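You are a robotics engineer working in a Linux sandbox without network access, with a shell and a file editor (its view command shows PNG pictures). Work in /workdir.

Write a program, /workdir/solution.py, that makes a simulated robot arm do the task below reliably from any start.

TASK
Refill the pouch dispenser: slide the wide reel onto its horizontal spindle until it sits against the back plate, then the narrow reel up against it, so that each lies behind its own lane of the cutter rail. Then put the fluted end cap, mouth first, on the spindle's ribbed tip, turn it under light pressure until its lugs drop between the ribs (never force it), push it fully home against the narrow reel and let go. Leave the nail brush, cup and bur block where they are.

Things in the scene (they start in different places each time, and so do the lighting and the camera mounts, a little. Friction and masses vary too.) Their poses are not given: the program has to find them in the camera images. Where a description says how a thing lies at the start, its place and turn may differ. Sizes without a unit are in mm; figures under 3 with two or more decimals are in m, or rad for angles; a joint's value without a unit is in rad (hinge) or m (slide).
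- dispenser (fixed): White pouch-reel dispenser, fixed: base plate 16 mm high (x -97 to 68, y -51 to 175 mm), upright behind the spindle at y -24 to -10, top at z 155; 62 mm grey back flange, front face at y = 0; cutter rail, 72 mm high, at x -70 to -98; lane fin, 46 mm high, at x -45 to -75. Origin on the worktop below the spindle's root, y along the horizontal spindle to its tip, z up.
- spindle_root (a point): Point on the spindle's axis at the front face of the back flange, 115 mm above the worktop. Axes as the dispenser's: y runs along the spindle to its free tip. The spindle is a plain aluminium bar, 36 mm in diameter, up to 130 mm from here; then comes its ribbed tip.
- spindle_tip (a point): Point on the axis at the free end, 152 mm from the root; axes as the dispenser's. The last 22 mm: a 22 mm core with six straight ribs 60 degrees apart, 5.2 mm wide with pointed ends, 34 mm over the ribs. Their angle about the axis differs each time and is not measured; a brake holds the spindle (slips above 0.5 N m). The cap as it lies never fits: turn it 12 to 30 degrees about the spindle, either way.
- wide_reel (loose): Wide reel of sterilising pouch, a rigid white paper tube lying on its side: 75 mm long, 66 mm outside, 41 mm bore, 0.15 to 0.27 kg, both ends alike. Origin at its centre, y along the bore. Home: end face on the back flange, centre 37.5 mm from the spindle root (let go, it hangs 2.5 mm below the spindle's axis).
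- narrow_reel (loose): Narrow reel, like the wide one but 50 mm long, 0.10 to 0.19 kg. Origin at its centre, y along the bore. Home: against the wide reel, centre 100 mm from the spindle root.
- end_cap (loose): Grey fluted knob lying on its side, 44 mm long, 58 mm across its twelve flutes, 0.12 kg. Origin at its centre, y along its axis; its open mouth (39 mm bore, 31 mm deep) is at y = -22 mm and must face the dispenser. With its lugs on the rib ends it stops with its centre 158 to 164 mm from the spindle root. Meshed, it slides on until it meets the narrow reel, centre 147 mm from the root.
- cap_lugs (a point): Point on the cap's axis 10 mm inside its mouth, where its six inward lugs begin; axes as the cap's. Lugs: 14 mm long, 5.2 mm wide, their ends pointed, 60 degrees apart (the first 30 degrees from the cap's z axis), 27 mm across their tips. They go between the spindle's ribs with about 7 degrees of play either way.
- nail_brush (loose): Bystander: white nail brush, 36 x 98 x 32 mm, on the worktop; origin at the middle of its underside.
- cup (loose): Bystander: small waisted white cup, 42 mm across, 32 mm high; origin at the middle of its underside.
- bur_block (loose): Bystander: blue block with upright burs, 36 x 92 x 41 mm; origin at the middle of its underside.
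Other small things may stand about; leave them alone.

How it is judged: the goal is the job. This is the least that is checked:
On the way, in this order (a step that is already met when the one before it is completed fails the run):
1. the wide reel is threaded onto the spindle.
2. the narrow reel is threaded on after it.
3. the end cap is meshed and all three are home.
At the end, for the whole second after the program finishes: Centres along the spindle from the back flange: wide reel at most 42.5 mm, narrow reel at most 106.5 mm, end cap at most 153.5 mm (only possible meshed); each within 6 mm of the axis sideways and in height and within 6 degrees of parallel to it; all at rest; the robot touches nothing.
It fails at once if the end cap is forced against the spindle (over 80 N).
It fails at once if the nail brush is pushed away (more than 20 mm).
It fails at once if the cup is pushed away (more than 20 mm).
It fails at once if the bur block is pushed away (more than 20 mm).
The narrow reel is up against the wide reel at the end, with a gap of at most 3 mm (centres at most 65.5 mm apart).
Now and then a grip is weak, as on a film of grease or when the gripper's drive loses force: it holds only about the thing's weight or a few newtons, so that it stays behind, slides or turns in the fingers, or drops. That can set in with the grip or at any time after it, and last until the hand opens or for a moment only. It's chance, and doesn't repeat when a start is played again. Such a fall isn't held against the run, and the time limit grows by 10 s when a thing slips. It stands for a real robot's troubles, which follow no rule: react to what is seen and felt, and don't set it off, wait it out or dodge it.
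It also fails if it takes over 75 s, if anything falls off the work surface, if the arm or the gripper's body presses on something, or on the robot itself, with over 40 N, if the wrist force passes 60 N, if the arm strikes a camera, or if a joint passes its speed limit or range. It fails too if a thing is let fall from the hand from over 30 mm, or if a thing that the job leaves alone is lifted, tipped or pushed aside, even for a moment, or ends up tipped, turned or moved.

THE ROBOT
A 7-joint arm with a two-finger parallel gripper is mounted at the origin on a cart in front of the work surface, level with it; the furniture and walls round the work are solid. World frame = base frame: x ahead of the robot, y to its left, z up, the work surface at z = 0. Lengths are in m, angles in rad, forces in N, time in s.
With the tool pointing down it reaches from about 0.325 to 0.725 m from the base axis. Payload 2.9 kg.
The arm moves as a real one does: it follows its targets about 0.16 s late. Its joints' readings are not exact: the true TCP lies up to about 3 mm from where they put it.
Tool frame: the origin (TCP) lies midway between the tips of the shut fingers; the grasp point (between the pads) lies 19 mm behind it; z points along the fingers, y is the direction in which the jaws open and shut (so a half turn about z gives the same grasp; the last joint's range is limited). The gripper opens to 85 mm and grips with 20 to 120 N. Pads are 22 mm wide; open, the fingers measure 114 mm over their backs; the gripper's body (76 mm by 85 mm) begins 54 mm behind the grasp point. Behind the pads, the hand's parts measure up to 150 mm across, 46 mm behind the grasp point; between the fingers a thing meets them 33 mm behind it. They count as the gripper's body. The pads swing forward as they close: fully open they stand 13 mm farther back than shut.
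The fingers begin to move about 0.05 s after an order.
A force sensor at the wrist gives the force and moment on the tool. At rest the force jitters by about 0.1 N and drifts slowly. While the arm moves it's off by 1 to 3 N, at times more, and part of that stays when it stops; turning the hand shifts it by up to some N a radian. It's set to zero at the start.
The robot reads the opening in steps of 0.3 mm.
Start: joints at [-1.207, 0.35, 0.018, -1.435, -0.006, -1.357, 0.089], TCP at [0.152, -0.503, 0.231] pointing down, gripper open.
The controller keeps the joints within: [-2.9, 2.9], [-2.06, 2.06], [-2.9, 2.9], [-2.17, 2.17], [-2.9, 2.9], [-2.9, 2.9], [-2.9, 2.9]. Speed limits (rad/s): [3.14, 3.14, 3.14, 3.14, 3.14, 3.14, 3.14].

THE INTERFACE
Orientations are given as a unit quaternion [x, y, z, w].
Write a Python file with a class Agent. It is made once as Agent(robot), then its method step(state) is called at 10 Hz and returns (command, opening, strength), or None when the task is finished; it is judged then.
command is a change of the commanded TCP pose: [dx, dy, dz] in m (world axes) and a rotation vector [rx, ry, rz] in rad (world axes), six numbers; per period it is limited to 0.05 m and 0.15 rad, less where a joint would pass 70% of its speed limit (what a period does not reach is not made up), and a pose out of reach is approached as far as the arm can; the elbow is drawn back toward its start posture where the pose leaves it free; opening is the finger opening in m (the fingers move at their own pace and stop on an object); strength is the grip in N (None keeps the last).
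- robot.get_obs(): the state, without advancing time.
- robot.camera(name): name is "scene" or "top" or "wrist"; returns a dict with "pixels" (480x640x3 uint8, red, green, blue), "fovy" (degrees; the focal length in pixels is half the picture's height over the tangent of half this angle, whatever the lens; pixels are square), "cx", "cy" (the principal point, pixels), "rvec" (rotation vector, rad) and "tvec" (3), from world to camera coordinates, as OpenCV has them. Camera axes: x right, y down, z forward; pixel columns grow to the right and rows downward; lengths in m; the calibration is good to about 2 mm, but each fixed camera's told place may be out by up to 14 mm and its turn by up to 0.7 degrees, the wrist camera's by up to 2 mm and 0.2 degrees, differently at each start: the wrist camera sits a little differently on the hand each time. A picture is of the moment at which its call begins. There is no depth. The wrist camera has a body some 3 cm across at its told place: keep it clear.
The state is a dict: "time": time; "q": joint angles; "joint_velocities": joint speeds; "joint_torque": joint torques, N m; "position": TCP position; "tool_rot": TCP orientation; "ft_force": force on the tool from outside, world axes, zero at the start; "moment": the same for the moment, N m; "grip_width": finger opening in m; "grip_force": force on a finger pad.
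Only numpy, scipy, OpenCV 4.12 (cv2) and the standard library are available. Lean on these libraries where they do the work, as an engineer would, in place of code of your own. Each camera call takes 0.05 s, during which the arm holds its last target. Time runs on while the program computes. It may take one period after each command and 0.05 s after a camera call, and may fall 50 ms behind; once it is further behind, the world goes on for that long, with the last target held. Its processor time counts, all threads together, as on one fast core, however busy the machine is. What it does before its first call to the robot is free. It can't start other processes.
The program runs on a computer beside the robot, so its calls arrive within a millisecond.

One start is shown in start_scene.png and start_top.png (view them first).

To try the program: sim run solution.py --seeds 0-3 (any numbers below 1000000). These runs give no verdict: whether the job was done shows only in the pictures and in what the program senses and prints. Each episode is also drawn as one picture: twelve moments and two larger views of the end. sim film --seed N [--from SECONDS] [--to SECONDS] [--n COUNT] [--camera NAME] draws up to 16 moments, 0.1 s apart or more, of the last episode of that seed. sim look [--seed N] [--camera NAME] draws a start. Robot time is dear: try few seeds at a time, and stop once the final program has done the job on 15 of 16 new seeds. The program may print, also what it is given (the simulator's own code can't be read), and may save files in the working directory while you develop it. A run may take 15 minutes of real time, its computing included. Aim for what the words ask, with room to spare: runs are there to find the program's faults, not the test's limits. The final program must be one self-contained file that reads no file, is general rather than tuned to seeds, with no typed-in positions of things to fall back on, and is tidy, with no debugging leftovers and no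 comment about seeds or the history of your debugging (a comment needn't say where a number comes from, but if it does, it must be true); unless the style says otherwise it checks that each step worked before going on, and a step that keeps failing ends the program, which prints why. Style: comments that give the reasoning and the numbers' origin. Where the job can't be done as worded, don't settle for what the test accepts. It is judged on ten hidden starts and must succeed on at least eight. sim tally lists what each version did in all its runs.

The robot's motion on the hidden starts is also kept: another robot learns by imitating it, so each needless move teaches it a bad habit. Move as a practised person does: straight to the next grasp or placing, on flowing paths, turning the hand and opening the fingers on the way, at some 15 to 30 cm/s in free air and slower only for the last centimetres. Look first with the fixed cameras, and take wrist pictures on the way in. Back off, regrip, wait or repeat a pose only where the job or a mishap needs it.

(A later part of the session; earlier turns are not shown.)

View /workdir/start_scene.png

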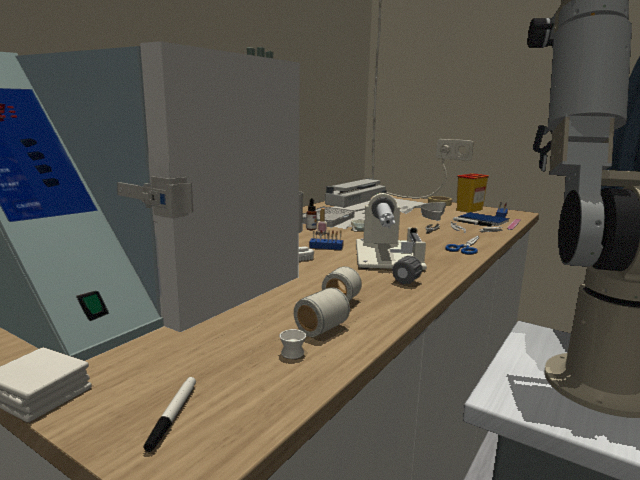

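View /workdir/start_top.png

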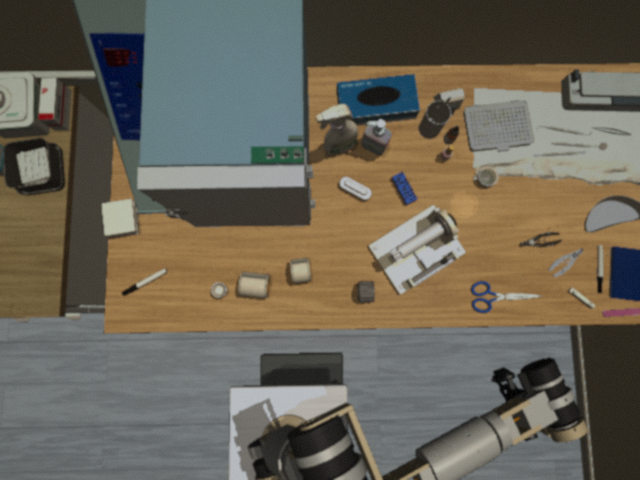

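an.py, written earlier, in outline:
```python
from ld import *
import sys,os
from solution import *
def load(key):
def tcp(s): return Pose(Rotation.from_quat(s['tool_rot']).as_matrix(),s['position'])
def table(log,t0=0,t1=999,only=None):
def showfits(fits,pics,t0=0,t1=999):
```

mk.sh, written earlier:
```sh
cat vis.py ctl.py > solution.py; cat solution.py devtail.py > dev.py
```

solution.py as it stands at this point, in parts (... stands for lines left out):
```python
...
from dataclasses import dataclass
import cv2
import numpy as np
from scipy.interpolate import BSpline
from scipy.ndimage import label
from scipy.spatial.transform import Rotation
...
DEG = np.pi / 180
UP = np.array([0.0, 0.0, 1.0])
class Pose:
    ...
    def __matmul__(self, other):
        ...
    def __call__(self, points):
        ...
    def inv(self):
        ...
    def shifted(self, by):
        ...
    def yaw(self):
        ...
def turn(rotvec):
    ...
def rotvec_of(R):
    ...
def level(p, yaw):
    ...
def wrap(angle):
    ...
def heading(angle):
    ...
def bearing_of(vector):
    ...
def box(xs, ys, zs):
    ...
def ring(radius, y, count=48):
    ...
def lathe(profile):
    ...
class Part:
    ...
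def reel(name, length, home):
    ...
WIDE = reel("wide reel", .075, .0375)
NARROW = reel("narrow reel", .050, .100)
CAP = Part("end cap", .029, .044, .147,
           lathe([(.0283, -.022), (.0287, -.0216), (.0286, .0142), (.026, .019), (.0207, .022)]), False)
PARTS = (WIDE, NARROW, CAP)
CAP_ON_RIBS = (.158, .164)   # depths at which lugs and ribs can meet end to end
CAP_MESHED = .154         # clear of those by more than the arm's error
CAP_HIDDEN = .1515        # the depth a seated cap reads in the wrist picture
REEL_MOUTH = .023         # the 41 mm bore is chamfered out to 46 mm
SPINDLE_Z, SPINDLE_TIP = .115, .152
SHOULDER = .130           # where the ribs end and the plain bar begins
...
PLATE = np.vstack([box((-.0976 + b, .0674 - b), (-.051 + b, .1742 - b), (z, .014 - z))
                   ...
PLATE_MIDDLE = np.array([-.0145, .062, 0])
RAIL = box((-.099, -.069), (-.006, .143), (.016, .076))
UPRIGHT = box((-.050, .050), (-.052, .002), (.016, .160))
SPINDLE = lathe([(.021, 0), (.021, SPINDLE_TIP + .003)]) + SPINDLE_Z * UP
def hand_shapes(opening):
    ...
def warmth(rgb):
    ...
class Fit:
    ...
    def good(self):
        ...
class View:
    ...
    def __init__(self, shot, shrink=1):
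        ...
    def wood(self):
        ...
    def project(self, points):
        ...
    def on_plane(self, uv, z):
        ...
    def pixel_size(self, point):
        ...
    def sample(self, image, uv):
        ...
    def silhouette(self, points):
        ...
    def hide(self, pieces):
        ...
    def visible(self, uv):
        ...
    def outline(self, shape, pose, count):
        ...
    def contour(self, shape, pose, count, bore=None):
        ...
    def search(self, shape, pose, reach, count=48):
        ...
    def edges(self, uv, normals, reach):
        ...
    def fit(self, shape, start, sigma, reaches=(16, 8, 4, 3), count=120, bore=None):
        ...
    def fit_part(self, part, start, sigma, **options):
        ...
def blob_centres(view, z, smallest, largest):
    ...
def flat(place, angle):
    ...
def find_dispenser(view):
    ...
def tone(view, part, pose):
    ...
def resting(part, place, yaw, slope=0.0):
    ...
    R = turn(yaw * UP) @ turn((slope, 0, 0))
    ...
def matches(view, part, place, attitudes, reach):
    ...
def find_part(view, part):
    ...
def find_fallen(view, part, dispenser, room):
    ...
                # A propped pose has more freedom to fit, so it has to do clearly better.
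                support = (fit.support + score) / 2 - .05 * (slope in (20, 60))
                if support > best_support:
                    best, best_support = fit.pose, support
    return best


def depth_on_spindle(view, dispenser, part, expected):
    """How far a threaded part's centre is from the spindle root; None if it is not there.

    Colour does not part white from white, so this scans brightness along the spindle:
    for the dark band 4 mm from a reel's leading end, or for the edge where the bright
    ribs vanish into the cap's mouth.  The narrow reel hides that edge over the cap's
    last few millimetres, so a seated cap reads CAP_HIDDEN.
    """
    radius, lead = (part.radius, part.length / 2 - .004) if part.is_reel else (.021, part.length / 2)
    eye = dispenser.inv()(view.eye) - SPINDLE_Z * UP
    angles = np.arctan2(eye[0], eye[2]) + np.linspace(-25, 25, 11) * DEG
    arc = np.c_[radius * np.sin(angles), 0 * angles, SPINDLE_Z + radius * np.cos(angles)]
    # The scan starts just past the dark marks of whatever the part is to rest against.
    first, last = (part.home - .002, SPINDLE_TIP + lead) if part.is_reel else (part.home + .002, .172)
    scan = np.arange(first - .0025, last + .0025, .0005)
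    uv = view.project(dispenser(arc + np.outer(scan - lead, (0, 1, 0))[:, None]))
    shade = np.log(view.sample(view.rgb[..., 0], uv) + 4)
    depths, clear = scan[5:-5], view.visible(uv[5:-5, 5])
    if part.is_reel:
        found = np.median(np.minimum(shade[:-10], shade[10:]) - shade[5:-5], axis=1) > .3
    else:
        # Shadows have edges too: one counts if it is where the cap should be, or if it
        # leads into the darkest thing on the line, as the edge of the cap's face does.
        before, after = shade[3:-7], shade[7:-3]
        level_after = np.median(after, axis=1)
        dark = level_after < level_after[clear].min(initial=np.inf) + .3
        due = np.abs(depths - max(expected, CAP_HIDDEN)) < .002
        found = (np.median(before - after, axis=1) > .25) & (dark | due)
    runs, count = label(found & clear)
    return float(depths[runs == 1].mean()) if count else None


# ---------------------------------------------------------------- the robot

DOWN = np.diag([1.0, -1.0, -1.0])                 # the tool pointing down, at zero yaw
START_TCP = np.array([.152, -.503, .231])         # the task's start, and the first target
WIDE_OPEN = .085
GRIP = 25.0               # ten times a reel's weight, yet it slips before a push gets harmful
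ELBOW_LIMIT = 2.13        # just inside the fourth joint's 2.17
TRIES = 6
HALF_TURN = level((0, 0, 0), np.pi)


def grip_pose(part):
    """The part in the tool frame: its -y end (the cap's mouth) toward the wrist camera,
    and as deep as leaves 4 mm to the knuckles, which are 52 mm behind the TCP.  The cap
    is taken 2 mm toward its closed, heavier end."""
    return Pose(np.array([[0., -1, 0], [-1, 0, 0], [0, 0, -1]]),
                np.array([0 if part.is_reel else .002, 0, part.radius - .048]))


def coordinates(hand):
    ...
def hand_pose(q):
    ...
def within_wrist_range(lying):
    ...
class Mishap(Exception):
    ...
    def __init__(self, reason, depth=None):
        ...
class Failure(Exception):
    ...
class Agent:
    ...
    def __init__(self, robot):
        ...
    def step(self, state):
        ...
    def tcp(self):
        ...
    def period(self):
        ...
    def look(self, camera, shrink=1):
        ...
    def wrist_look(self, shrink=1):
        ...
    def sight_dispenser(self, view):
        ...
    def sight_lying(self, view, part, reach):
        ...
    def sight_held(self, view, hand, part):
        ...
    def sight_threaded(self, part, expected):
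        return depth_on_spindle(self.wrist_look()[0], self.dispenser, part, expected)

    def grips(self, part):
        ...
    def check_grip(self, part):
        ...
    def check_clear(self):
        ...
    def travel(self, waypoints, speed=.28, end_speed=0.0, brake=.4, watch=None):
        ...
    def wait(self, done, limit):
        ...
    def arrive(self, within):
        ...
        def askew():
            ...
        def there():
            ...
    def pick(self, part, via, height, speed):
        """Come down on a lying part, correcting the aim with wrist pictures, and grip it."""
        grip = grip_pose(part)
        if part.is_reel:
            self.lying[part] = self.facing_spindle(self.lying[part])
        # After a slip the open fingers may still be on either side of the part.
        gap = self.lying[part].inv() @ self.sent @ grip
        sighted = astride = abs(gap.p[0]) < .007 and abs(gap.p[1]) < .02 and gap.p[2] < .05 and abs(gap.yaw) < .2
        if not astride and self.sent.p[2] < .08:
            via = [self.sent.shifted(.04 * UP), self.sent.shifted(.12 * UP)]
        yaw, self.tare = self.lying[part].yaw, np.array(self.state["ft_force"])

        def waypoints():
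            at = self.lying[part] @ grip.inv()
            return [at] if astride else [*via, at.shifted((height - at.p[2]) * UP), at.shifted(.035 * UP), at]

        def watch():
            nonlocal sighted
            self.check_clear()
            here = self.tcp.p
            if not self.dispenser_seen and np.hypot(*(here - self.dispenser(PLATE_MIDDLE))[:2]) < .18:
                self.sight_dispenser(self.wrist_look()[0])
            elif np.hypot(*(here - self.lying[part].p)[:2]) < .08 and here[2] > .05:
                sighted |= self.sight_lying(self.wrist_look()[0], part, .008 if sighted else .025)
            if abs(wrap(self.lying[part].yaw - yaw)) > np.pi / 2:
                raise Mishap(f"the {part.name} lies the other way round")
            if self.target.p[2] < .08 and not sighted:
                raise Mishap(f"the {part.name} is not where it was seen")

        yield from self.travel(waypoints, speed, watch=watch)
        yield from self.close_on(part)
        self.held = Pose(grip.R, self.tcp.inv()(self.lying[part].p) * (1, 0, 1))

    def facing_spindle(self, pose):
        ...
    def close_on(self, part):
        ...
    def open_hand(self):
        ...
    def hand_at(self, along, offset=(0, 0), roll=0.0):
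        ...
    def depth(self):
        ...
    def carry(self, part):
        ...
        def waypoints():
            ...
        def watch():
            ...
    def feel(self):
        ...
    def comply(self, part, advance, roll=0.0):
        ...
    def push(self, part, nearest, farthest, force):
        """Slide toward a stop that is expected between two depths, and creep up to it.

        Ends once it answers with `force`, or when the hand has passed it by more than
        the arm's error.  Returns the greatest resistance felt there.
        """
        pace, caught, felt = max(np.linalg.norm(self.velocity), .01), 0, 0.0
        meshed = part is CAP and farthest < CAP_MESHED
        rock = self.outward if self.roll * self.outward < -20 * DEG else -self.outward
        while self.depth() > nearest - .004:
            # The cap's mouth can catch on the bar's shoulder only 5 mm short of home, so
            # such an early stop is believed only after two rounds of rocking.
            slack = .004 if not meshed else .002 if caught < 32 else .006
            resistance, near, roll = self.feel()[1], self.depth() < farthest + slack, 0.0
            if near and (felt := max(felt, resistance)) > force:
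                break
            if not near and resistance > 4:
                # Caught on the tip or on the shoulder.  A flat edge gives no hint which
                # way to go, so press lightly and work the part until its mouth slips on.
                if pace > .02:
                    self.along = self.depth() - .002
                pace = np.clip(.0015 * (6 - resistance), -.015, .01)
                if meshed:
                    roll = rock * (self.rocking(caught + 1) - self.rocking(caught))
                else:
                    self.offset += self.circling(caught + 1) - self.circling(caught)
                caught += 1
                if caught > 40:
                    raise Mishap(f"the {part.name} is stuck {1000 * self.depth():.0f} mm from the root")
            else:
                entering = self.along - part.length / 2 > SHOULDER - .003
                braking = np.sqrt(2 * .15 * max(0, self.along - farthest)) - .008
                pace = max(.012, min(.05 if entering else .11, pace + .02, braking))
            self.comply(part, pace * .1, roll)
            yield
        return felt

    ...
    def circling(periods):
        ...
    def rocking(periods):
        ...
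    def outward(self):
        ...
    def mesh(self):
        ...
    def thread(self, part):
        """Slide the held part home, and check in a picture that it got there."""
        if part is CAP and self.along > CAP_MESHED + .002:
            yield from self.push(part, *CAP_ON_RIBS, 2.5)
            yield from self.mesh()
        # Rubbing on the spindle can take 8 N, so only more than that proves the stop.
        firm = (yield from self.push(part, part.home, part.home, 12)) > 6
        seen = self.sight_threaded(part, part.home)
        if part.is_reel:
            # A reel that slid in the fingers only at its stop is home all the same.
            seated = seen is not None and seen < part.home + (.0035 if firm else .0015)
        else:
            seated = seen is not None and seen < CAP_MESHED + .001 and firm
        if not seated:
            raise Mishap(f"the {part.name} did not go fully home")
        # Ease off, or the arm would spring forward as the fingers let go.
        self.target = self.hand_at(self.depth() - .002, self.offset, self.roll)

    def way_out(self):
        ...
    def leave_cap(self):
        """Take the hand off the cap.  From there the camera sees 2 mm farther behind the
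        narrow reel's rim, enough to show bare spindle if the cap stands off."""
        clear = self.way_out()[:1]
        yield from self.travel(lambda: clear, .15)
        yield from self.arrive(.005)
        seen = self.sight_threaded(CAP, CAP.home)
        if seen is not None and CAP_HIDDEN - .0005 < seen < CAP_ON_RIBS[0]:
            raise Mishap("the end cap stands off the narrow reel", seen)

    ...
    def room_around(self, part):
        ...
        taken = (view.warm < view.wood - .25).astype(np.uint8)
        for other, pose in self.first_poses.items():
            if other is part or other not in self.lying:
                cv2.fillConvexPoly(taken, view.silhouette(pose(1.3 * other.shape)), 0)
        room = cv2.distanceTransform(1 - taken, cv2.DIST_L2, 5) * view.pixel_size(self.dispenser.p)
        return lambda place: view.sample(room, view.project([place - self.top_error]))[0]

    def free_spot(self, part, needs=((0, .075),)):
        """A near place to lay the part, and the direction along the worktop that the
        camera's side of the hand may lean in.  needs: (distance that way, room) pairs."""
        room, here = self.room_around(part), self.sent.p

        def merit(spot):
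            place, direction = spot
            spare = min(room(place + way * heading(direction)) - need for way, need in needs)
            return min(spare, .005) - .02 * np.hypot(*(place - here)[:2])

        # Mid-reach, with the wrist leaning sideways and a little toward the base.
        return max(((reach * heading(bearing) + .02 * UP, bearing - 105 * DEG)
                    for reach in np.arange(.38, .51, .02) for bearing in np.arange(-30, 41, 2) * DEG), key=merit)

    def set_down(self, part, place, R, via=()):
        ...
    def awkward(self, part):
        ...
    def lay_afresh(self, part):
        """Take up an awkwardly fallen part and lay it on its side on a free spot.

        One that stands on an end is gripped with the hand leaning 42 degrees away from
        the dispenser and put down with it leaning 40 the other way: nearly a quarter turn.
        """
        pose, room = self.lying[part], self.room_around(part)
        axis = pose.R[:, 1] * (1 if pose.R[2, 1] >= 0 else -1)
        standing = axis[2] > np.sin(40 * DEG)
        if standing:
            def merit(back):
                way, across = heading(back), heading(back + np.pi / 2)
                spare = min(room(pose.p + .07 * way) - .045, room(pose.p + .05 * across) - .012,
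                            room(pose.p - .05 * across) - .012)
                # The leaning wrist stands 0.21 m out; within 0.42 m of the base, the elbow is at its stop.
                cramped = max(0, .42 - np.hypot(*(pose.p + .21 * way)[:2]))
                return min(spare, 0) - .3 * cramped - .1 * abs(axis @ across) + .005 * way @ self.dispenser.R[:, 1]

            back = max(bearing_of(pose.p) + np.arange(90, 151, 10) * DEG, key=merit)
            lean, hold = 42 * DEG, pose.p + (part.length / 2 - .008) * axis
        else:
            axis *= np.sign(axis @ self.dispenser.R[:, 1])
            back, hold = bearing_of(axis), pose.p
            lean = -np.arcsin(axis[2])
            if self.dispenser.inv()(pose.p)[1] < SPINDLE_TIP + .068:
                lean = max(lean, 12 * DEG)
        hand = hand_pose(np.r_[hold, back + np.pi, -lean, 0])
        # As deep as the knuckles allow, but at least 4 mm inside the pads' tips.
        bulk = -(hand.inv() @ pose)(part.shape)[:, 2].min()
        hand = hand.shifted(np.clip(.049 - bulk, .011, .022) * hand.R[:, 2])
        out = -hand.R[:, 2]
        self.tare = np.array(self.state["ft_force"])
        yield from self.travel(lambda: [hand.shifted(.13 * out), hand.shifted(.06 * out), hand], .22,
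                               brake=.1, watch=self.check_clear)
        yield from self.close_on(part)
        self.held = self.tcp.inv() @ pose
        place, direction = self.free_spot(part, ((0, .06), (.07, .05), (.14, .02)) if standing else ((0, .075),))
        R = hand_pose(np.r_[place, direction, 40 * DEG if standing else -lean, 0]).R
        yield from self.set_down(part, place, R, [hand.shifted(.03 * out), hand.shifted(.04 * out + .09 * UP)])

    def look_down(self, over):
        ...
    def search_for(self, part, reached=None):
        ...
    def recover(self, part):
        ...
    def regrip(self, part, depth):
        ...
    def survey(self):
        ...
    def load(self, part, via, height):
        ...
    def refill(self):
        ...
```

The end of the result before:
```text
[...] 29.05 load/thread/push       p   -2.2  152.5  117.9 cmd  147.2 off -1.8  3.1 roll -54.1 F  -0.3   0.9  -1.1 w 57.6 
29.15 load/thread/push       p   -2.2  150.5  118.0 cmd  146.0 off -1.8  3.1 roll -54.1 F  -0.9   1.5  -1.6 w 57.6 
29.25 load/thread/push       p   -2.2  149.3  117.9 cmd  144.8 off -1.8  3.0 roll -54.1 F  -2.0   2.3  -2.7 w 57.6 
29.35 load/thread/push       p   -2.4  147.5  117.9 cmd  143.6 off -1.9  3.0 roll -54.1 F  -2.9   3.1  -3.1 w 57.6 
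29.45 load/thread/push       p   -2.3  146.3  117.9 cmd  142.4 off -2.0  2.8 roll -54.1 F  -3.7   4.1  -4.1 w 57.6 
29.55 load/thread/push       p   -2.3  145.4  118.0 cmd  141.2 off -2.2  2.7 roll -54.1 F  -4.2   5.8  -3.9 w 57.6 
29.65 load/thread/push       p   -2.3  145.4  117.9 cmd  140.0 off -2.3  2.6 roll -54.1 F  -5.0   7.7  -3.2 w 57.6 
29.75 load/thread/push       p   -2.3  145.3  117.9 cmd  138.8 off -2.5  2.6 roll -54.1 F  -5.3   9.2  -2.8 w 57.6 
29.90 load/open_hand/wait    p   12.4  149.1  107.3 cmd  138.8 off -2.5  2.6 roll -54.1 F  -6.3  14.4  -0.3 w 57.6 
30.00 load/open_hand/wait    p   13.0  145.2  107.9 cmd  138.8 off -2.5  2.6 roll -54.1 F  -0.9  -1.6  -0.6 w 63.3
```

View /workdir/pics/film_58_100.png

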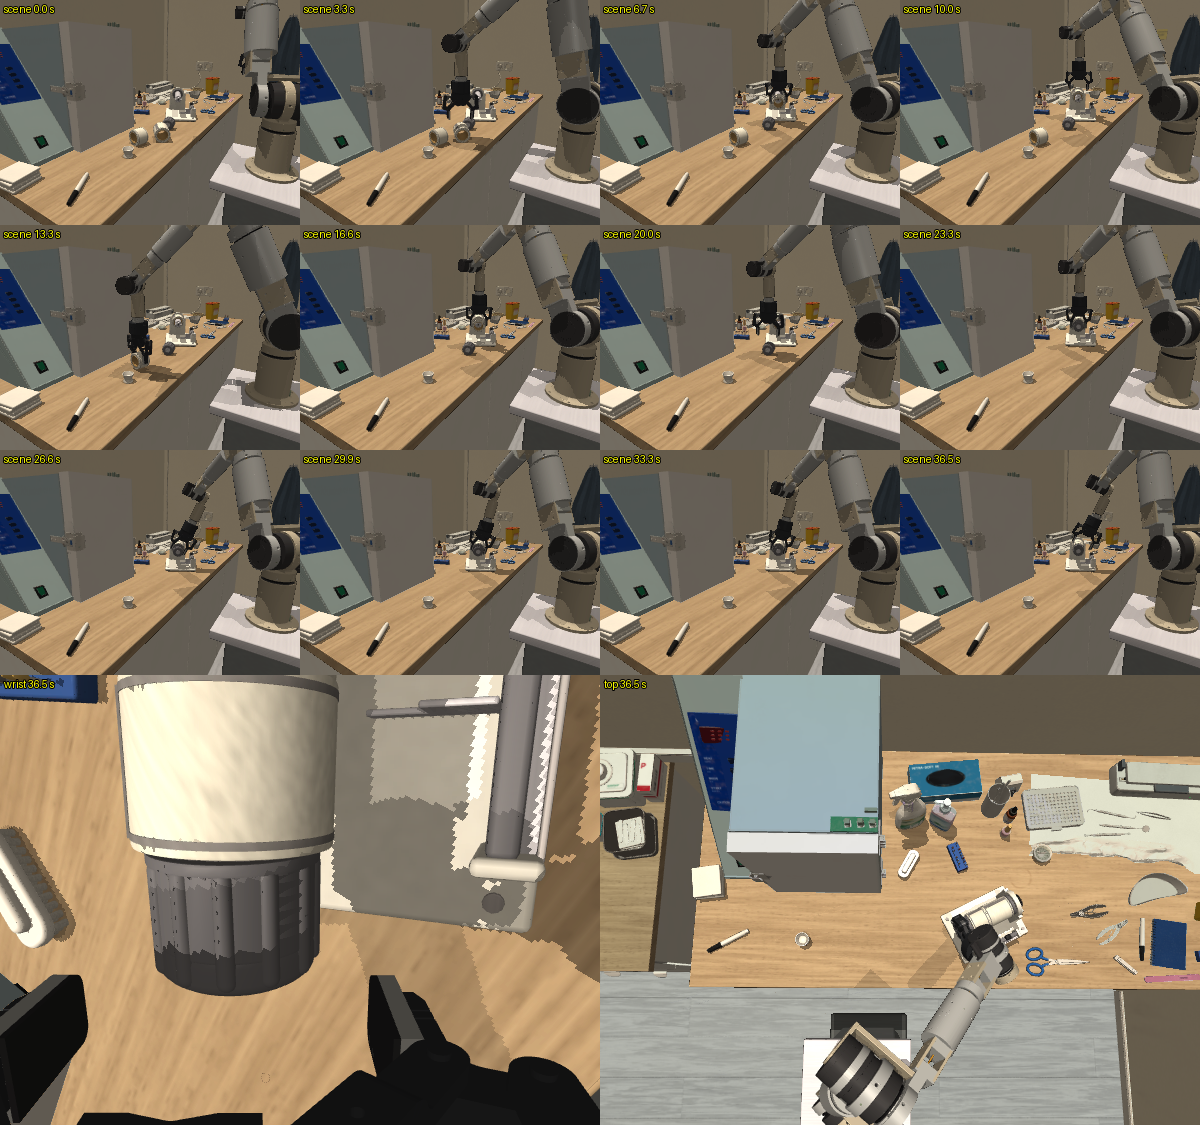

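```bash
cd /workdir && python - <<'E'
s=open('ctl.py').read()
def rep(a,b):
    global s
    assert s.count(a)==1,a
    s=s.replace(a,b)
rep('''                pace = max(.012, min(.05 if entering else .11, pace + .02, braking))
''','''                pace = max(CREEP, min(.05 if entering else .11, pace + .02, braking))
                if meshed and caught:
                    pace = CREEP
''')
rep('''TRIES = 6
''','''CREEP = .012              # m/s toward a stop: its force then grows by some 4 N a period
TRIES = 6
''')
rep('''            raise Mishap("the end cap stands off the narrow reel", seen)
''','''            # Left short, it droops, which puts the edge seen some 2 mm behind its centre.
            raise Mishap("the end cap stands off the narrow reel", seen - .002)
''')
rep('''        sighted = astride = abs(gap.p[0]) < .007 and abs(gap.p[1]) < .02 and gap.p[2] < .05 and abs(gap.yaw) < .2
''','''        sighted = astride = bool(np.all(np.abs(np.r_[gap.p, gap.yaw]) < (.007, .02, .05, .2)))
''')
rep('''        return max(((reach * heading(bearing) + .02 * UP, bearing - 105 * DEG)
                    for reach in np.arange(.38, .51, .02) for bearing in np.arange(-30, 41, 2) * DEG), key=merit)
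''','''        spots = [(reach * heading(bearing) + .02 * UP, bearing - 105 * DEG)
                 for reach in np.arange(.38, .51, .02) for bearing in np.arange(-30, 41, 2) * DEG]
        return max(spots, key=merit)
''')
rep('''                # The leaning wrist stands 0.21 m out; within 0.42 m of the base, the elbow is at its stop.
                cramped = max(0, .42 - np.hypot(*(pose.p + .21 * way)[:2]))
                return min(spare, 0) - .3 * cramped - .1 * abs(axis @ across) + .005 * way @ self.dispenser.R[:, 1]
''','''                # The leaning wrist stands 0.21 m out; within 0.42 m of the base it brings
                # the elbow near its stop.
                cramped = max(0, .42 - np.hypot(*(pose.p + .21 * way)[:2]))
                return (min(spare, 0) - .3 * cramped - .1 * abs(axis @ across)
                        + .005 * way @ self.dispenser.R[:, 1])
''')
rep('''        place, direction = self.free_spot(part, ((0, .06), (.07, .05), (.14, .02)) if standing else ((0, .075),))
''','''        place, direction = self.free_spot(part, ROOM_LEANING if standing else ROOM_UPRIGHT)
''')
rep("def free_spot(self, part, needs=((0, .075),)):","def free_spot(self, part, needs=ROOM_UPRIGHT):")
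rep('''        camera's side of the hand may lean in.  needs: (distance that way, room) pairs."""''','''        camera's side of the hand may lean in."""''')
rep('''HALF_TURN = level''','''# Room that setting a part down needs: (distance along the hand's lean, free radius there).
ROOM_UPRIGHT = ((0, .075),)
ROOM_LEANING = ((0, .06), (.07, .05), (.14, .02))
HALF_TURN = level''')
rep('''        yield from self.set_down(part, place, R, [hand.shifted(.03 * out), hand.shifted(.04 * out + .09 * UP)])
''','''        lift = [hand.shifted(.03 * out), hand.shifted(.04 * out + .09 * UP)]
        yield from self.set_down(part, place, R, lift)
''')
rep('''    is taken 2 mm toward its closed, heavier end."""''','''    is taken 2 mm toward its closed end, which leaves more of it ahead of the pads."""''')
rep("GRIP = 25.0               # ten times a reel's weight, yet it slips before a push gets harmful",
    "GRIP = 25.0               # some ten times the heaviest reel's weight; light, so a jam can slip")
open('ctl.py','w').write(s.rstrip()+'\n')
v=open('vis.py').read()
open('vis.py','w').write(v.rstrip()+'\n\n')
E
sh mk.sh; python -m pyflakes solution.py; awk 'length>110{print FNR": "length}' solution.py; grep -n -i -E "seed|debug|dbg|print" solution.py; grep -n -B4 -A2 "the robot$" solution.py; sim run dev.py --seeds 200-203
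```

```text
502:            print(f"Stopped at {state['time']:.1f} s: {failure}")
1092:                print(f"{self.state['time']:.1f} s: {mishap}")
416-    return float(depths[runs == 1].mean()) if count else None
417-
418-
419-
420:# ---------------------------------------------------------------- the robot
421-
422-DOWN = np.diag([1.0, -1.0, -1.0])                 # the tool pointing down, at zero yaw
seed 200: ran (68.0 s, 0.1 s of it while the program computed)
  peaks (forces smoothed over 0.04 s; joint_speed as a share of its limit): {'wrist_N': 19.6, 'joint_speed': 0.29}
  printed:
      9.0 wide reel True None 0.0382 0
    9.0 s: the wide reel did not go fully home
      20.4 wide reel True None 0.0382 0
    20.4 s: the wide reel did not go fully home
      31.9 wide reel True None 0.0382 0
    31.9 s: the wide reel did not go fully home
      43.4 wide reel True None 0.0382 0
    43.4 s: the wide reel did not go fully home
      55.1 wide reel True None 0.0382 0
    55.1 s: the wide reel did not go fully home
      66.5 wide reel True None 0.0382 0
    66.5 s: the wide reel did not go fully home
    Stopped at 66.5 s: the wide reel was not seated in 6 tries
    end t=66.5
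    key 1756487
seed 201: ran (33.95 s, 0.1 s of it while the program computed)
  peaks (forces smoothed over 0.04 s; joint_speed as a share of its limit): {'wrist_N': 21.95, 'joint_speed': 0.42}
  printed:
      10.1 wide reel True 0.0382 0.0377 0
      17.9 narrow reel True 0.0998 0.1 0
      31.6 end cap True 0.1507 0.1472 -37
      left 0.169
    end t=32.5
    key 1783250
seed 202: ran (30.36 s, 0.16 s of it while the program computed)
  peaks (forces smoothed over 0.04 s; joint_speed as a share of its limit): {'wrist_N': 16.9, 'joint_speed': 0.4}
  printed:
      9.1 wide reel True 0.0377 0.0377 0
      18.2 narrow reel True 0.1 0.1003 0
      28.0 end cap True 0.1507 0.146 -29
      left 0.149
    end t=28.8
    key 1772173
seed 203: ran (32.15 s, 0.1 s of it while the program computed)
  peaks (forces smoothed over 0.04 s; joint_speed as a share of its limit): {'wrist_N': 19.02, 'joint_speed': 0.39}
  printed:
      8.8 wide reel False 0.0362 0.033 0
      18.7 narrow reel True 0.0993 0.1 0
      29.9 end cap True 0.1497 0.1453 -48
      left None
    end t=30.6
    key 1782030
seed 200 drawn, picture: /workdir/pics/film_62_200.png
seed 201 drawn, picture: /workdir/pics/film_62_201.png
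seed 202 drawn, picture: /workdir/pics/film_62_202.png
seed 203 drawn, picture: /workdir/pics/film_62_203.png
4 run
```

```bash
cd /workdir && python -c "
from an import *
log,fits,pics=load(1756487)
I=[i for i,p in enumerate(pics) if 'sight_threaded' in p['phase']]
p=pics[I[0]];v=View(p['shot']);D=Pose(*p['D']);part=WIDE
radius, lead = (part.radius, part.length / 2 - .004)
eye = D.inv()(v.eye) - SPINDLE_Z * UP
angles = np.arctan2(eye[0], eye[2]) + np.linspace(-25, 25, 11) * DEG
arc = np.c_[radius * np.sin(angles), 0 * angles, SPINDLE_Z + radius * np.cos(angles)]
scan=np.arange(.031,.046,.0005)
uv = v.project(D(arc + np.outer(scan - lead, (0, 1, 0))[:, None]))
for s,r in zip(scan,v.sample(v.rgb,uv)): print('%.1f'%(s*1000),np.median(r,axis=0).round(),r[:,0].round())
sheet(pics,fits,[I[0],I[1]],c=2,sc=1)
log,fits,pics=load(1783250)
table(log,24,32)
"|cut -c1-135
```

View /workdir/pics/a.png

```text
31.0 [104. 100.  98.] [ 89.  96.  98. 104.  95.  92. 108. 112. 107. 104. 105.]
31.5 [96. 91. 91.] [ 84.  89.  91.  95.  98.  96. 101. 100.  99.  96.  91.]
32.0 [93. 90. 88.] [ 93.  87.  86.  90.  93.  94.  96.  85.  98. 106. 119.]
32.5 [123. 121. 110.] [ 96. 119. 120. 124. 102. 124. 134.  97. 138. 132. 123.]
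33.0 [130. 129. 118.] [104. 123. 126. 132. 120. 138. 135. 130. 124. 133. 134.]
33.5 [139. 135. 123.] [134. 137. 145. 144. 147. 147. 146. 139. 118. 130. 125.]
34.0 [141. 134. 121.] [129. 132. 137. 136. 141. 139. 153. 152. 152. 164. 173.]
34.5 [219. 218. 207.] [197. 205. 209. 213. 216. 219. 224. 225. 225. 228. 230.]
35.0 [234. 234. 224.] [235. 234. 234. 234. 234. 234. 234. 234. 233. 233. 233.]
35.5 [234. 235. 227.] [235. 234. 234. 234. 234. 234. 234. 234. 234. 232. 234.]
36.0 [234. 235. 226.] [235. 235. 234. 234. 234. 234. 234. 234. 233. 233. 233.]
36.5 [232. 232. 224.] [234. 234. 234. 233. 233. 232. 231. 230. 227. 227. 225.]
37.0 [196. 196. 188.] [217. 211. 208. 203. 200. 196. 188. 188. 178. 174. 171.]
37.5 [180. 181. 166.] [173. 178. 180. 184. 183. 183. 179. 182. 185. 158. 154.]
38.0 [180. 182. 167.] [170. 178. 181. 185. 185. 186. 180. 146. 184. 129. 119.]
38.5 [178. 179. 165.] [168. 178. 180. 184. 185. 184. 180. 121. 156. 115. 113.]
39.0 [178. 179. 164.] [168. 178. 180. 184. 184. 185. 182. 123. 127. 120. 122.]
39.5 [185. 182. 167.] [189. 201. 206. 212. 185. 220. 177. 157. 164. 162. 165.]
40.0 [208. 203. 187.] [231. 232. 232. 233. 208. 234. 176. 170. 175. 172. 172.]
40.5 [213. 211. 193.] [234. 235. 234. 234. 213. 231. 177. 173. 177. 174. 170.]
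41.0 [178. 166. 149.] [235. 235. 234. 234. 174. 213. 178. 176. 176. 175. 170.]
41.5 [179. 168. 151.] [235. 234. 234. 234. 172. 178. 179. 180. 175. 175. 170.]
42.0 [181. 170. 152.] [235. 235. 234. 229. 176. 176. 181. 183. 178. 173. 169.]
42.5 [182. 171. 153.] [234. 235. 234. 198. 179. 179. 184. 182. 180. 171. 170.]
43.0 [183. 171. 153.] [234. 234. 234. 184. 183. 182. 186. 182. 182. 169. 173.]
43.5 [185. 173. 155.] [235. 234. 232. 182. 185. 185. 185. 182. 184. 172. 175.]
44.0 [183. 171. 153.] [235. 234. 201. 180. 184. 183. 181. 179. 183. 175. 177.]
44.5 [180. 168. 150.] [234. 234. 173. 180. 181. 179. 179. 180. 182. 174. 178.]
45.0 [178. 166. 148.] [234. 233. 172. 178. 176. 173. 177. 181. 179. 172. 178.]
45.5 [176. 165. 148.] [234. 218. 173. 177. 172. 171. 176. 182. 178. 172. 176.]
24.05 load/thread/push       p   -1.5  188.5  115.8 cmd  181.0 off -0.6  0.0 roll   0.0 F   0.0   0.0   0.0 w 57.6 g 15 cpu 0 
24.15 load/thread/push       p   -1.0  185.8  115.5 cmd  176.0 off -0.6  0.0 roll   0.0 F   0.6   0.1  -0.1 w 57.6 g 15 cpu 0 
24.25 load/thread/push       p   -0.8  182.8  115.4 cmd  171.0 off -0.6  0.0 roll   0.0 F   0.9   0.2  -0.2 w 57.6 g 15 cpu 0 
24.35 load/thread/push       p   -0.5  178.8  115.4 cmd  167.2 off -0.6  0.0 roll   0.0 F   0.4  -0.6   0.1 w 57.6 g 15 cpu 0 
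24.45 load/thread/push       p   -0.6  174.2  115.3 cmd  164.9 off -0.6  0.0 roll   0.0 F   0.1  -0.3  -0.0 w 57.6 g 15 cpu 0 
24.55 load/thread/push       p   -0.7  170.2  115.3 cmd  163.7 off -0.6  0.0 roll   0.0 F   0.6  -0.1   0.1 w 57.6 g 15 cpu 0 
24.65 load/thread/push       p   -0.9  167.2  115.2 cmd  162.5 off -0.6  0.0 roll   0.0 F   0.5  -0.2   0.4 w 57.6 g 15 cpu 0 
24.75 load/thread/push       p   -0.9  165.3  115.3 cmd  161.3 off -0.6  0.0 roll   0.0 F   0.5  -0.2   0.2 w 57.6 g 15 cpu 0 
24.85 load/thread/push       p   -0.9  163.9  115.2 cmd  160.1 off -0.6  0.0 roll   0.0 F   0.8  -0.1   0.2 w 57.6 g 15 cpu 0 
24.95 load/thread/push       p   -0.8  162.6  115.3 cmd  158.9 off -0.6  0.0 roll   0.0 F   0.5  -0.0   0.2 w 57.6 g 15 cpu 0 
25.05 load/thread/push       p   -0.9  162.1  115.3 cmd  157.7 off -0.6  0.0 roll   0.0 F   0.8   0.0   0.4 w 57.6 g 15 cpu 0 
25.15 load/thread/push       p   -0.7  161.2  115.2 cmd  156.5 off -0.6  0.0 roll   0.0 F   0.0   0.9   0.7 w 57.6 g 15 cpu 0 
25.25 load/thread/push       p   -0.8  159.7  115.3 cmd  155.3 off -0.6  0.0 roll   0.0 F   0.3   1.5   1.4 w 57.6 g 15 cpu 1 
25.35 load/thread/push       p   -0.8  158.2  115.3 cmd  154.1 off -0.6  0.0 roll   0.0 F   0.2   1.4   1.4 w 57.6 g 15 cpu 0 
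25.45 load/thread/push       p   -0.8  156.8  115.3 cmd  152.9 off -0.6  0.0 roll   0.0 F   0.1   1.3   1.4 w 57.6 g 15 cpu 0 
25.60 load/thread/mesh       p   -0.8  162.7  115.1 cmd  163.0 off -0.6  0.2 roll  -3.5 F  -1.3   6.7   5.7 w 57.3 g 32 cpu 8 [162.8, 1
25.75 load/thread/mesh       p   -0.8  162.7  115.0 cmd  163.3 off -0.8  0.7 roll  -7.0 F  -4.1   7.9  11.3 w 57.3 g 33 cpu 7 [162.2, 1
25.90 load/thread/mesh       p   -1.1  162.8  115.4 cmd  163.5 off -0.9  1.2 roll -10.5 F  -3.0   7.0  11.9 w 57.3 g 33 cpu 7 [162.2, 1
26.05 load/thread/mesh       p   -1.4  163.2  115.5 cmd  163.7 off -0.9  1.6 roll -14.0 F  -2.5   6.7  10.0 w 57.3 g 33 cpu 7 [163.0, 1
26.20 load/thread/mesh       p   -2.4  163.0  114.4 cmd  163.2 off -0.9  1.7 roll -16.1 F  -0.3   2.7   1.9 w 57.3 g 32 cpu 9 [162.8, 1
26.35 load/thread/mesh       p   -2.3  162.6  114.1 cmd  161.8 off -0.9  1.7 roll -16.1 F   0.3   1.3  -1.0 w 57.3 g 32 cpu 8 [162.0, 1
26.50 load/thread/mesh       p   -2.1  162.7  114.1 cmd  160.4 off -0.9  1.5 roll -16.1 F   1.0   0.5  -4.6 w 57.3 g 31 cpu 8 [162.0, 1
26.65 load/thread/mesh       p   -2.1  162.8  114.3 cmd  159.0 off -0.9  1.2 roll -16.1 F   0.7   1.4  -7.7 w 57.3 g 31 cpu 7 [162.2, 1
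26.80 load/thread/mesh       p   -2.1  162.8  114.4 cmd  157.7 off -0.9  0.9 roll -16.3 F  -0.2   1.6  -8.2 w 57.3 g 31 cpu 8 [162.2, 1
26.95 load/thread/mesh       p   -1.9  162.9  114.4 cmd  157.7 off -0.9  0.6 roll -19.8 F  -1.1   5.5  -7.5 w 57.3 g 31 cpu 8 [162.5, 1
27.10 load/thread/mesh       p   -1.7  162.7  114.5 cmd  158.5 off -0.9 -0.0 roll -21.0 F  -1.9  11.2 -13.5 w 57.3 g 30 cpu 8 [162.5, 1
27.25 load/thread/mesh       p   -2.1  162.1  115.1 cmd  159.3 off -1.0 -0.6 roll -21.7 F  -2.1  12.0 -13.2 w 57.3 g 31 cpu 7 [161.8, 1
27.40 load/thread/mesh       p   -0.1  161.0  116.6 cmd  160.3 off -1.0 -0.6 roll -21.7 F  -2.5  13.1   2.7 w 57.3 g 33 cpu 8 [161.2, 1
27.55 load/thread/mesh       p    0.0  161.0  116.7 cmd  160.8 off -1.0 -0.6 roll -24.4 F  -2.0   9.1   1.4 w 57.3 g 32 cpu 7 [161.2, 1
27.70 load/thread/mesh       p    0.1  160.9  116.8 cmd  161.0 off -1.0 -0.6 roll -27.9 F  -1.8   6.9   0.1 w 57.3 g 32 cpu 8 [161.0, 1
27.85 load/thread/mesh       p    0.5  160.4  117.6 cmd  161.2 off -1.0 -0.6 roll -31.4 F  -0.2   6.2  -2.8 w 57.3 g 32 cpu 7 [161.0, 1
28.00 load/thread/mesh       p    0.2  160.1  118.8 cmd  161.4 off -1.0 -0.8 roll -34.9 F   0.4   6.6  -5.7 w 57.3 g 32 cpu 6 [161.0, 1
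28.15 load/thread/mesh       p   -0.3  159.7  119.4 cmd  161.5 off -1.0 -0.9 roll -38.4 F   0.8   6.0  -3.0 w 57.3 g 32 cpu 7 [160.8, 1
28.30 load/thread/mesh       p   -0.8  158.8  119.6 cmd  161.4 off -1.0 -1.0 roll -41.9 F   1.3   4.3  -2.9 w 57.3 g 32 cpu 7 [160.2, 1
28.45 load/thread/mesh       p   -1.3  157.9  119.6 cmd  160.8 off -1.0 -1.0 roll -43.9 F   1.8   2.7  -1.7 w 57.3 g 32 cpu 7 [159.5, 1
28.60 load/thread/mesh       p   -1.8  156.9  119.3 cmd  159.4 off -1.0 -1.0 roll -43.9 F   2.2   1.3  -2.4 w 57.3 g 32 cpu 7 [158.5, 1
28.75 load/thread/mesh       p   -3.0  156.3  117.8 cmd  158.0 off -1.0 -1.0 roll -43.9 F   1.7  -0.2   0.3 w 57.3 g 32 cpu 7 [157.5, 1
28.90 load/thread/mesh       p   -2.8  157.7  115.7 cmd  156.6 off -1.0 -1.0 roll -43.9 F   1.2  -0.2   1.4 w 57.3 g 32 cpu 7 [158.2, 1
29.05 load/thread/mesh       p   -2.2  158.4  114.7 cmd  155.2 off -1.0 -0.7 roll -43.9 F   0.8  -0.7   7.4 w 57.3 g 33 cpu 8 [158.8, 1
29.20 load/thread/mesh       p   -2.1  158.4  114.8 cmd  153.8 off -1.0 -0.5 roll -43.9 F  -0.2   0.8   6.8 w 57.3 g 33 cpu 7 [158.8, 1
29.35 load/thread/mesh       p   -2.0  158.2  114.8 cmd  153.7 off -1.0 -0.2 roll -47.4 F  -0.3   3.9   6.6 w 57.3 g 33 cpu 7 [158.8, 1
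29.50 load/thread/mesh       p   -1.2  158.0  114.7 cmd  153.5 off -1.1  0.2 roll -50.9 F  -3.1   4.0   9.4 w 57.3 g 33 cpu 7 [158.0, 1
29.65 load/thread/mesh       p   -1.3  157.8  115.3 cmd  153.6 off -1.1  0.7 roll -54.4 F  -1.5   6.1  11.2 w 57.3 g 33 cpu 7 [158.0, 1
29.80 load/thread/mesh       p   -1.5  157.8  116.1 cmd  154.1 off -1.1  1.2 roll -51.3 F  -1.6   8.5  12.1 w 57.3 g 33 cpu 7 [158.0, 1
29.95 load/thread/mesh       p   -1.6  157.8  116.4 cmd  154.5 off -1.3  1.8 roll -48.0 F  -6.0   8.3  12.8 w 57.3 g 34 cpu 8 [158.0, 1
30.10 load/thread/mesh       p   -1.6  158.0  116.1 cmd  154.7 off -1.3  2.2 roll -44.5 F  -1.1   6.5  10.5 w 57.3 g 33 cpu 8 [158.2, 1
30.25 load/thread/mesh       p   -1.5  158.2  115.4 cmd  154.4 off -1.3  2.5 roll -41.7 F  -0.2   3.1   7.8 w 57.3 g 33 cpu 7 [158.2, 1
30.40 load/thread/mesh       p   -1.7  158.5  114.9 cmd  153.1 off -1.3  2.8 roll -41.4 F  -0.2   1.7   6.8 w 57.3 g 33 cpu 7 [158.2, 1
30.55 load/thread/mesh       p   -1.2  158.0  114.8 cmd  152.9 off -1.3  2.9 roll -38.3 F  -1.2   3.2   4.1 w 57.3 g 33 cpu 8 [158.0, 1
30.70 load/thread/mesh       p   -1.9  155.3  115.1 cmd  151.7 off -1.3  2.9 roll -37.7 F   0.3   1.9   0.7 w 57.3 g 32 cpu 7 [157.0, 1
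30.80 load/thread/push       p   -0.9  153.3  116.8 cmd  148.8 off -1.3  2.9 roll -37.7 F   0.7  -0.6   0.2 w 57.3 g 32 cpu 0 
30.90 load/thread/push       p    0.7  153.2  117.5 cmd  147.3 off -1.3  2.9 roll -37.7 F   0.4   0.6   0.6 w 57.3 g 32 cpu 0 
31.00 load/thread/push       p   -0.2  150.7  118.4 cmd  146.1 off -1.3  2.9 roll -37.7 F   0.2   0.0  -0.3 w 57.3 g 32 cpu 0 
31.10 load/thread/push       p   -0.6  149.6  118.8 cmd  144.9 off -1.3  2.7 roll -37.7 F   1.5   1.8  -4.9 w 57.3 g 32 cpu 0 
31.20 load/thread/push       p   -0.8  149.4  119.0 cmd  144.6 off -1.3  2.5 roll -37.1 F   2.3   4.2  -7.2 w 57.3 g 31 cpu 0 
31.30 load/thread/push       p   -1.1  147.8  118.9 cmd  143.4 off -1.2  2.2 roll -37.1 F   2.1   4.1  -6.0 w 57.3 g 32 cpu 0 
31.40 load/thread/push       p   -1.1  147.5  118.8 cmd  142.2 off -1.2  2.2 roll -37.1 F  -0.1   8.2  -1.5 w 57.3 g 32 cpu 0 
31.50 load/thread/push       p   -1.0  147.4  118.7 cmd  141.0 off -1.2  2.2 roll -37.1 F  -1.2  11.1   1.5 w 57.3 g 32 cpu 1 
31.65 load/open_hand/wait    p    9.8  145.1  104.5 cmd  141.0 off -1.2  2.2 roll -37.1 F  -2.2  15.2   5.1 w 57.3 g 33 cpu 13 
31.75 load/open_hand/wait    p    9.0  139.1  105.3 cmd  141.0 off -1.2  2.2 roll -37.1 F  -0.3  -2.5   1.8 w 63.3 g 0 cpu 0 
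31.85 load/leave_cap/travel  p    7.4  138.1  105.3 cmd  141.0 off -1.2  2.2 roll -37.1 F   0.1   0.1   0.2 w 76.9 g 0 cpu 0 
31.95 load/leave_cap/travel  p    6.4  138.7  104.7 cmd  141.0 off -1.2  2.2 roll -37.1 F   0.2   0.3   1.4 w 84.9 g 0 cpu 1
```

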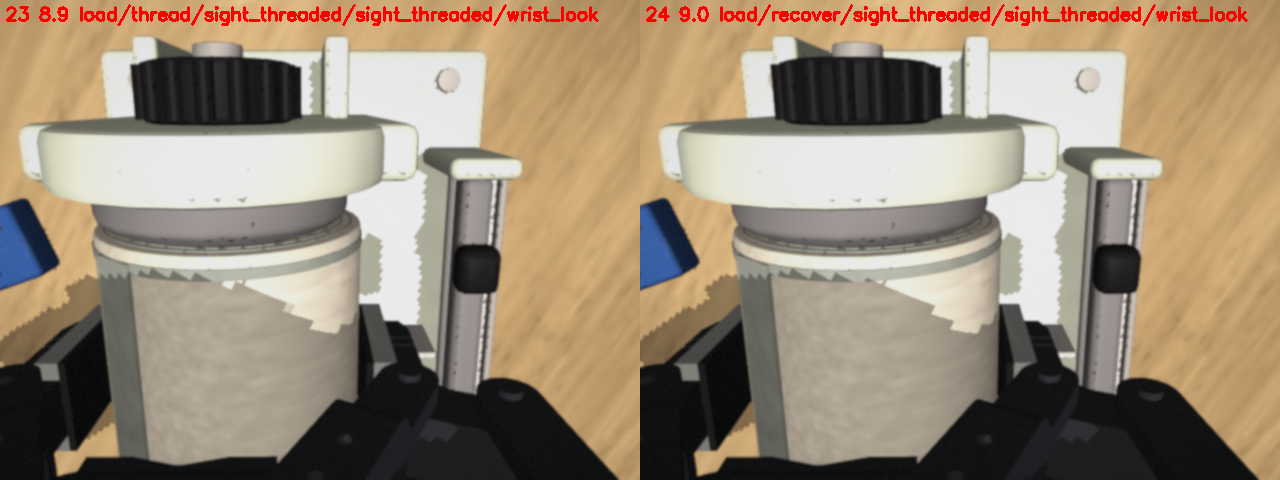

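```bash
cd /workdir && python - <<'E'
from an import *
import glob,inspect,solution
src=inspect.getsource(depth_on_spindle)
F={}
for th in (.3,.2,.15,.1):
    ns=dict(vars(solution));exec(src.replace("axis=1) > .3\n","axis=1) > %f\n"%th),ns);F[th]=ns['depth_on_spindle']
for d in sorted(glob.glob('data/run_*'),key=os.path.getmtime):
    key=d.split('_')[1]
    try: log,fits,pics=load(key)
    except Exception as e: continue
    out=[];n=0;fp={t:0 for t in F};tot=0
    for i,p in enumerate(pics):
        if p['name']!='wrist' or not p['held'] or 'mesh' in p['phase']: continue
        H=tcp(p['state']);D=Pose(*p['D']);dep=D.inv()(H(p['held'][1]))[1];w=p['state']['grip_width']
        if w<.062 or w>.07: continue
        if 'thread' in p['phase']:
            part=WIDE if dep<.06 else NARROW
            v=View(p['shot']);v.hide(H(x) for x in hand_shapes(w))
            out.append([ (lambda r: r and round(r*1000,1))(F[t](v,D,part,dep)) for t in F])
        elif 'carry' in p['phase'] and dep<.23:
            part=WIDE if p['state']['time']<11 else NARROW
            v=View(p['shot']);v.hide(H(x) for x in hand_shapes(w));tot+=1
            for t in F:
                r=F[t](v,D,part,dep);fp[t]+= r is not None and r<part.home+.004
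    print(key,out[:3],'false home',list(fp.values()),tot)
E
```

```text
1807722 [] false home [0, 0, 0, 0] 2
1801000 [[38.2, 38.2, 38.2, 38.0], [100.8, 100.8, 100.8, 100.8]] false home [0, 0, 0, 0] 5
1805405 [[37.5, 37.8, 37.8, 37.5], [99.2, 99.5, 99.5, 99.5]] false home [0, 0, 0, 0] 3
1784942 [[None, None, None, None], [None, None, None, None], [37.8, 37.8, 37.8, 37.8]] false home [0, 0, 0, 0] 5
1743537 [[37.2, 37.2, 37.2, 37.5], [99.2, 99.2, 99.2, 99.2]] false home [0, 0, 0, 0] 3
1803141 [[37.2, 37.2, 37.2, 37.5], [99.2, 99.5, 99.5, 99.5]] false home [0, 0, 0, 0] 3
1763872 [[37.5, 37.5, 37.5, 37.5], [99.5, 99.5, 99.5, 99.5]] false home [0, 0, 0, 0] 4
1797856 [[37.8, 37.8, 37.8, 38.0], [100.0, 100.2, 100.2, 100.0]] false home [0, 0, 0, 0] 6
1786535 [[37.5, 37.5, 37.8, 37.5], [99.8, 99.8, 99.8, 99.8]] false home [0, 0, 0, 0] 6
1762618 [[37.8, 37.5, 37.5, 37.5], [128.3, 128.0, 128.0, 120.5], [127.8, 127.8, 127.8, 128.0]] false home [0, 0, 0, 0] 4
1833822 [[37.8, 37.5, 37.5, 37.5], [99.8, 99.8, 99.8, 99.8]] false home [0, 0, 0, 0] 3
1818628 [[38.8, 38.8, 38.8, 38.8], [101.0, 101.0, 101.0, 101.0]] false home [0, 0, 0, 0] 3
1857018 [[37.2, 37.0, 37.0, 37.0], [99.8, 99.5, 99.5, 99.5]] false home [0, 0, 0, 0] 4
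1805916 [[37.8, 37.8, 37.8, 37.8], [99.8, 99.8, 100.0, 100.0]] false home [0, 0, 0, 0] 3
1771740 [[37.8, 37.5, 37.5, 37.5], [99.8, 99.8, 99.5, 99.5]] false home [0, 0, 0, 0] 3
1773451 [[37.8, 37.5, 37.5, 37.5], [100.0, 100.0, 100.0, 100.0]] false home [0, 0, 0, 0] 14
1730955 [[38.2, 38.2, 38.2, 38.2], [99.8, 99.8, 99.8, 99.8]] false home [0, 0, 0, 0] 3
1772173 [[37.8, 37.8, 37.8, 37.8], [100.0, 100.0, 100.0, 100.0]] false home [0, 0, 0, 0] 4
1783250 [[38.2, 38.0, 38.0, 37.8], [99.8, 99.8, 100.0, 100.0]] false home [0, 0, 0, 0] 3
1782030 [[36.2, 36.5, 36.5, 36.5], [99.2, 99.5, 99.5, 99.5]] false home [0, 0, 0, 0] 4
1756487 [[None, 38.5, 38.5, 38.2], [None, 38.5, 38.5, 38.5], [None, 38.2, 38.2, 38.2]] false home [0, 0, 0, 0] 6
```

```bash
cd /workdir && python - <<'E'
s=open('ctl.py').read()
a=s.index("        # Rubbing on the spindle can take");b=s.index("        if not seated:")
s=s[:a]+'''        felt = yield from self.push(part, part.home, part.home, SEATING)
        firm, seen = felt > SEATING / 2, self.sight_threaded(part, part.home)
        if seen is None:
            # Glare can hide the marks.  The full force, met at the right depth, then decides.
            seated = felt > SEATING
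        elif part.is_reel:
            # A reel that slid in the fingers only at its stop is home all the same.
            seated = seen < part.home + (.0035 if firm else .0015)
        else:
            seated = firm and seen < CAP_MESHED + .001
'''+s[b:]
s=s.replace("TRIES = 6\n","SEATING = 12.0            # proves a stop; mere rubbing on the spindle can take 8\nTRIES = 6\n")
open('ctl.py','w').write(s)
v=open('vis.py').read()
def rep(a,b):
    global v
    assert v.count(a)==1,a
    v=v.replace(a,b)
rep("        found = np.median(np.minimum(shade[:-10], shade[10:]) - shade[5:-5], axis=1) > .3\n",
"        # The band is 0.25 darker than the paper even in glare; creases reach 0.1.\n        found = np.median(np.minimum(shade[:-10], shade[10:]) - shade[5:-5], axis=1) > .17\n".replace("The band is 0.25 darker than the paper even in glare; creases reach 0.1.","Even in glare the band is 0.25 darker than the paper; stray shading reaches 0.1."))
rep("(part.home + .002, .172)","(part.home + .002, .166)")
open('vis.py','w').write(v.rstrip()+'\n')
E
sh mk.sh; python -m pyflakes solution.py;  grep -n -B3 "the robot$" solution.py; sim run dev.py --seeds 200,204-206
```

```text
417-    return float(depths[runs == 1].mean()) if count else None
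418-
419-
420:# ---------------------------------------------------------------- the robot
seed 200: ran (10.45 s, 0.1 s of it while the program computed)
  peaks (forces smoothed over 0.04 s; joint_speed as a share of its limit): {'wrist_N': 20.42, 'joint_speed': 0.29}
  printed:
    Traceback (most recent call last):
      File "/workdir/dev.py", line 1138, in step
        try: c=super().step(st)
               ~~~~~~~~~~~~^^^^
      File "/workdir/dev.py", line 499, in step
        next(self.job)
        ~~~~^^^^^^^^^^
      File "/workdir/dev.py", line 1103, in refill
        yield from self.load(part, via, height)
      File "/workdir/dev.py", line 1086, in load
        yield from self.thread(part)
      File "/workdir/dev.py", line 853, in thread
        firm, seen = felt > SEATING / 2, self.sight_threaded(part, part.home)
                                         ~~~~~~~~~~~~~~~~~~~^^^^^^^^^^^^^^^^^
      File "/workdir/dev.py", line 1124, in sight_threaded
        if sys._getframe(1).f_code.co_name=='thread': print('  %.1f'%s.state['time'],part.name,sys._getframe(1).f_locals['firm'],r and round(r,4),round(s.depth(),4),round(s.roll/DEG))
                                                                                               ~~~~~~~~~~~~~~~~~~~~~~~~~^^^^^^^^
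    KeyError: "local variable ''firm'' is not defined"
    end t=8.9
    key 1756487
seed 204: ran (11.86 s, 0.11 s of it while the program computed)
  peaks (forces smoothed over 0.04 s; joint_speed as a share of its limit): {'wrist_N': 18.13, 'joint_speed': 0.36}
  printed:
    Traceback (most recent call last):
      File "/workdir/dev.py", line 1138, in step
        try: c=super().step(st)
               ~~~~~~~~~~~~^^^^
      File "/workdir/dev.py", line 499, in step
        next(self.job)
        ~~~~^^^^^^^^^^
      File "/workdir/dev.py", line 1103, in refill
        yield from self.load(part, via, height)
      File "/workdir/dev.py", line 1086, in load
        yield from self.thread(part)
      File "/workdir/dev.py", line 853, in thread
        firm, seen = felt > SEATING / 2, self.sight_threaded(part, part.home)
                                         ~~~~~~~~~~~~~~~~~~~^^^^^^^^^^^^^^^^^
      File "/workdir/dev.py", line 1124, in sight_threaded
        if sys._getframe(1).f_code.co_name=='thread': print('  %.1f'%s.state['time'],part.name,sys._getframe(1).f_locals['firm'],r and round(r,4),round(s.depth(),4),round(s.roll/DEG))
                                                                                               ~~~~~~~~~~~~~~~~~~~~~~~~~^^^^^^^^
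    KeyError: "local variable ''firm'' is not defined"
    end t=10.4
    key 1767950
seed 205: ran (11.44 s, 0.09 s of it while the program computed)
  peaks (forces smoothed over 0.04 s; joint_speed as a share of its limit): {'wrist_N': 7.53, 'joint_speed': 0.42}
  printed:
    Traceback (most recent call last):
      File "/workdir/dev.py", line 1138, in step
        try: c=super().step(st)
               ~~~~~~~~~~~~^^^^
      File "/workdir/dev.py", line 499, in step
        next(self.job)
        ~~~~^^^^^^^^^^
      File "/workdir/dev.py", line 1103, in refill
        yield from self.load(part, via, height)
      File "/workdir/dev.py", line 1086, in load
        yield from self.thread(part)
      File "/workdir/dev.py", line 853, in thread
        firm, seen = felt > SEATING / 2, self.sight_threaded(part, part.home)
                                         ~~~~~~~~~~~~~~~~~~~^^^^^^^^^^^^^^^^^
      File "/workdir/dev.py", line 1124, in sight_threaded
        if sys._getframe(1).f_code.co_name=='thread': print('  %.1f'%s.state['time'],part.name,sys._getframe(1).f_locals['firm'],r and round(r,4),round(s.depth(),4),round(s.roll/DEG))
                                                                                               ~~~~~~~~~~~~~~~~~~~~~~~~~^^^^^^^^
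    KeyError: "local variable ''firm'' is not defined"
    end t=9.9
    key 1788159
seed 206: ran (11.19 s, 0.09 s of it while the program computed)
  peaks (forces smoothed over 0.04 s; joint_speed as a share of its limit): {'wrist_N': 17.31, 'joint_speed': 0.22}
  printed:
    Traceback (most recent call last):
      File "/workdir/dev.py", line 1138, in step
        try: c=super().step(st)
               ~~~~~~~~~~~~^^^^
      File "/workdir/dev.py", line 499, in step
        next(self.job)
        ~~~~^^^^^^^^^^
      File "/workdir/dev.py", line 1103, in refill
        yield from self.load(part, via, height)
      File "/workdir/dev.py", line 1086, in load
        yield from self.thread(part)
      File "/workdir/dev.py", line 853, in thread
        firm, seen = felt > SEATING / 2, self.sight_threaded(part, part.home)
                                         ~~~~~~~~~~~~~~~~~~~^^^^^^^^^^^^^^^^^
      File "/workdir/dev.py", line 1124, in sight_threaded
        if sys._getframe(1).f_code.co_name=='thread': print('  %.1f'%s.state['time'],part.name,sys._getframe(1).f_locals['firm'],r and round(r,4),round(s.depth(),4),round(s.roll/DEG))
                                                                                               ~~~~~~~~~~~~~~~~~~~~~~~~~^^^^^^^^
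    KeyError: "local variable ''firm'' is not defined"
    end t=9.7
    key 1774890
seed 200 drawn, picture: /workdir/pics/film_66_200.png
seed 204 drawn, picture: /workdir/pics/film_66_204.png
seed 205 drawn, picture: /workdir/pics/film_66_205.png
seed 206 drawn, picture: /workdir/pics/film_66_206.png
4 run
```

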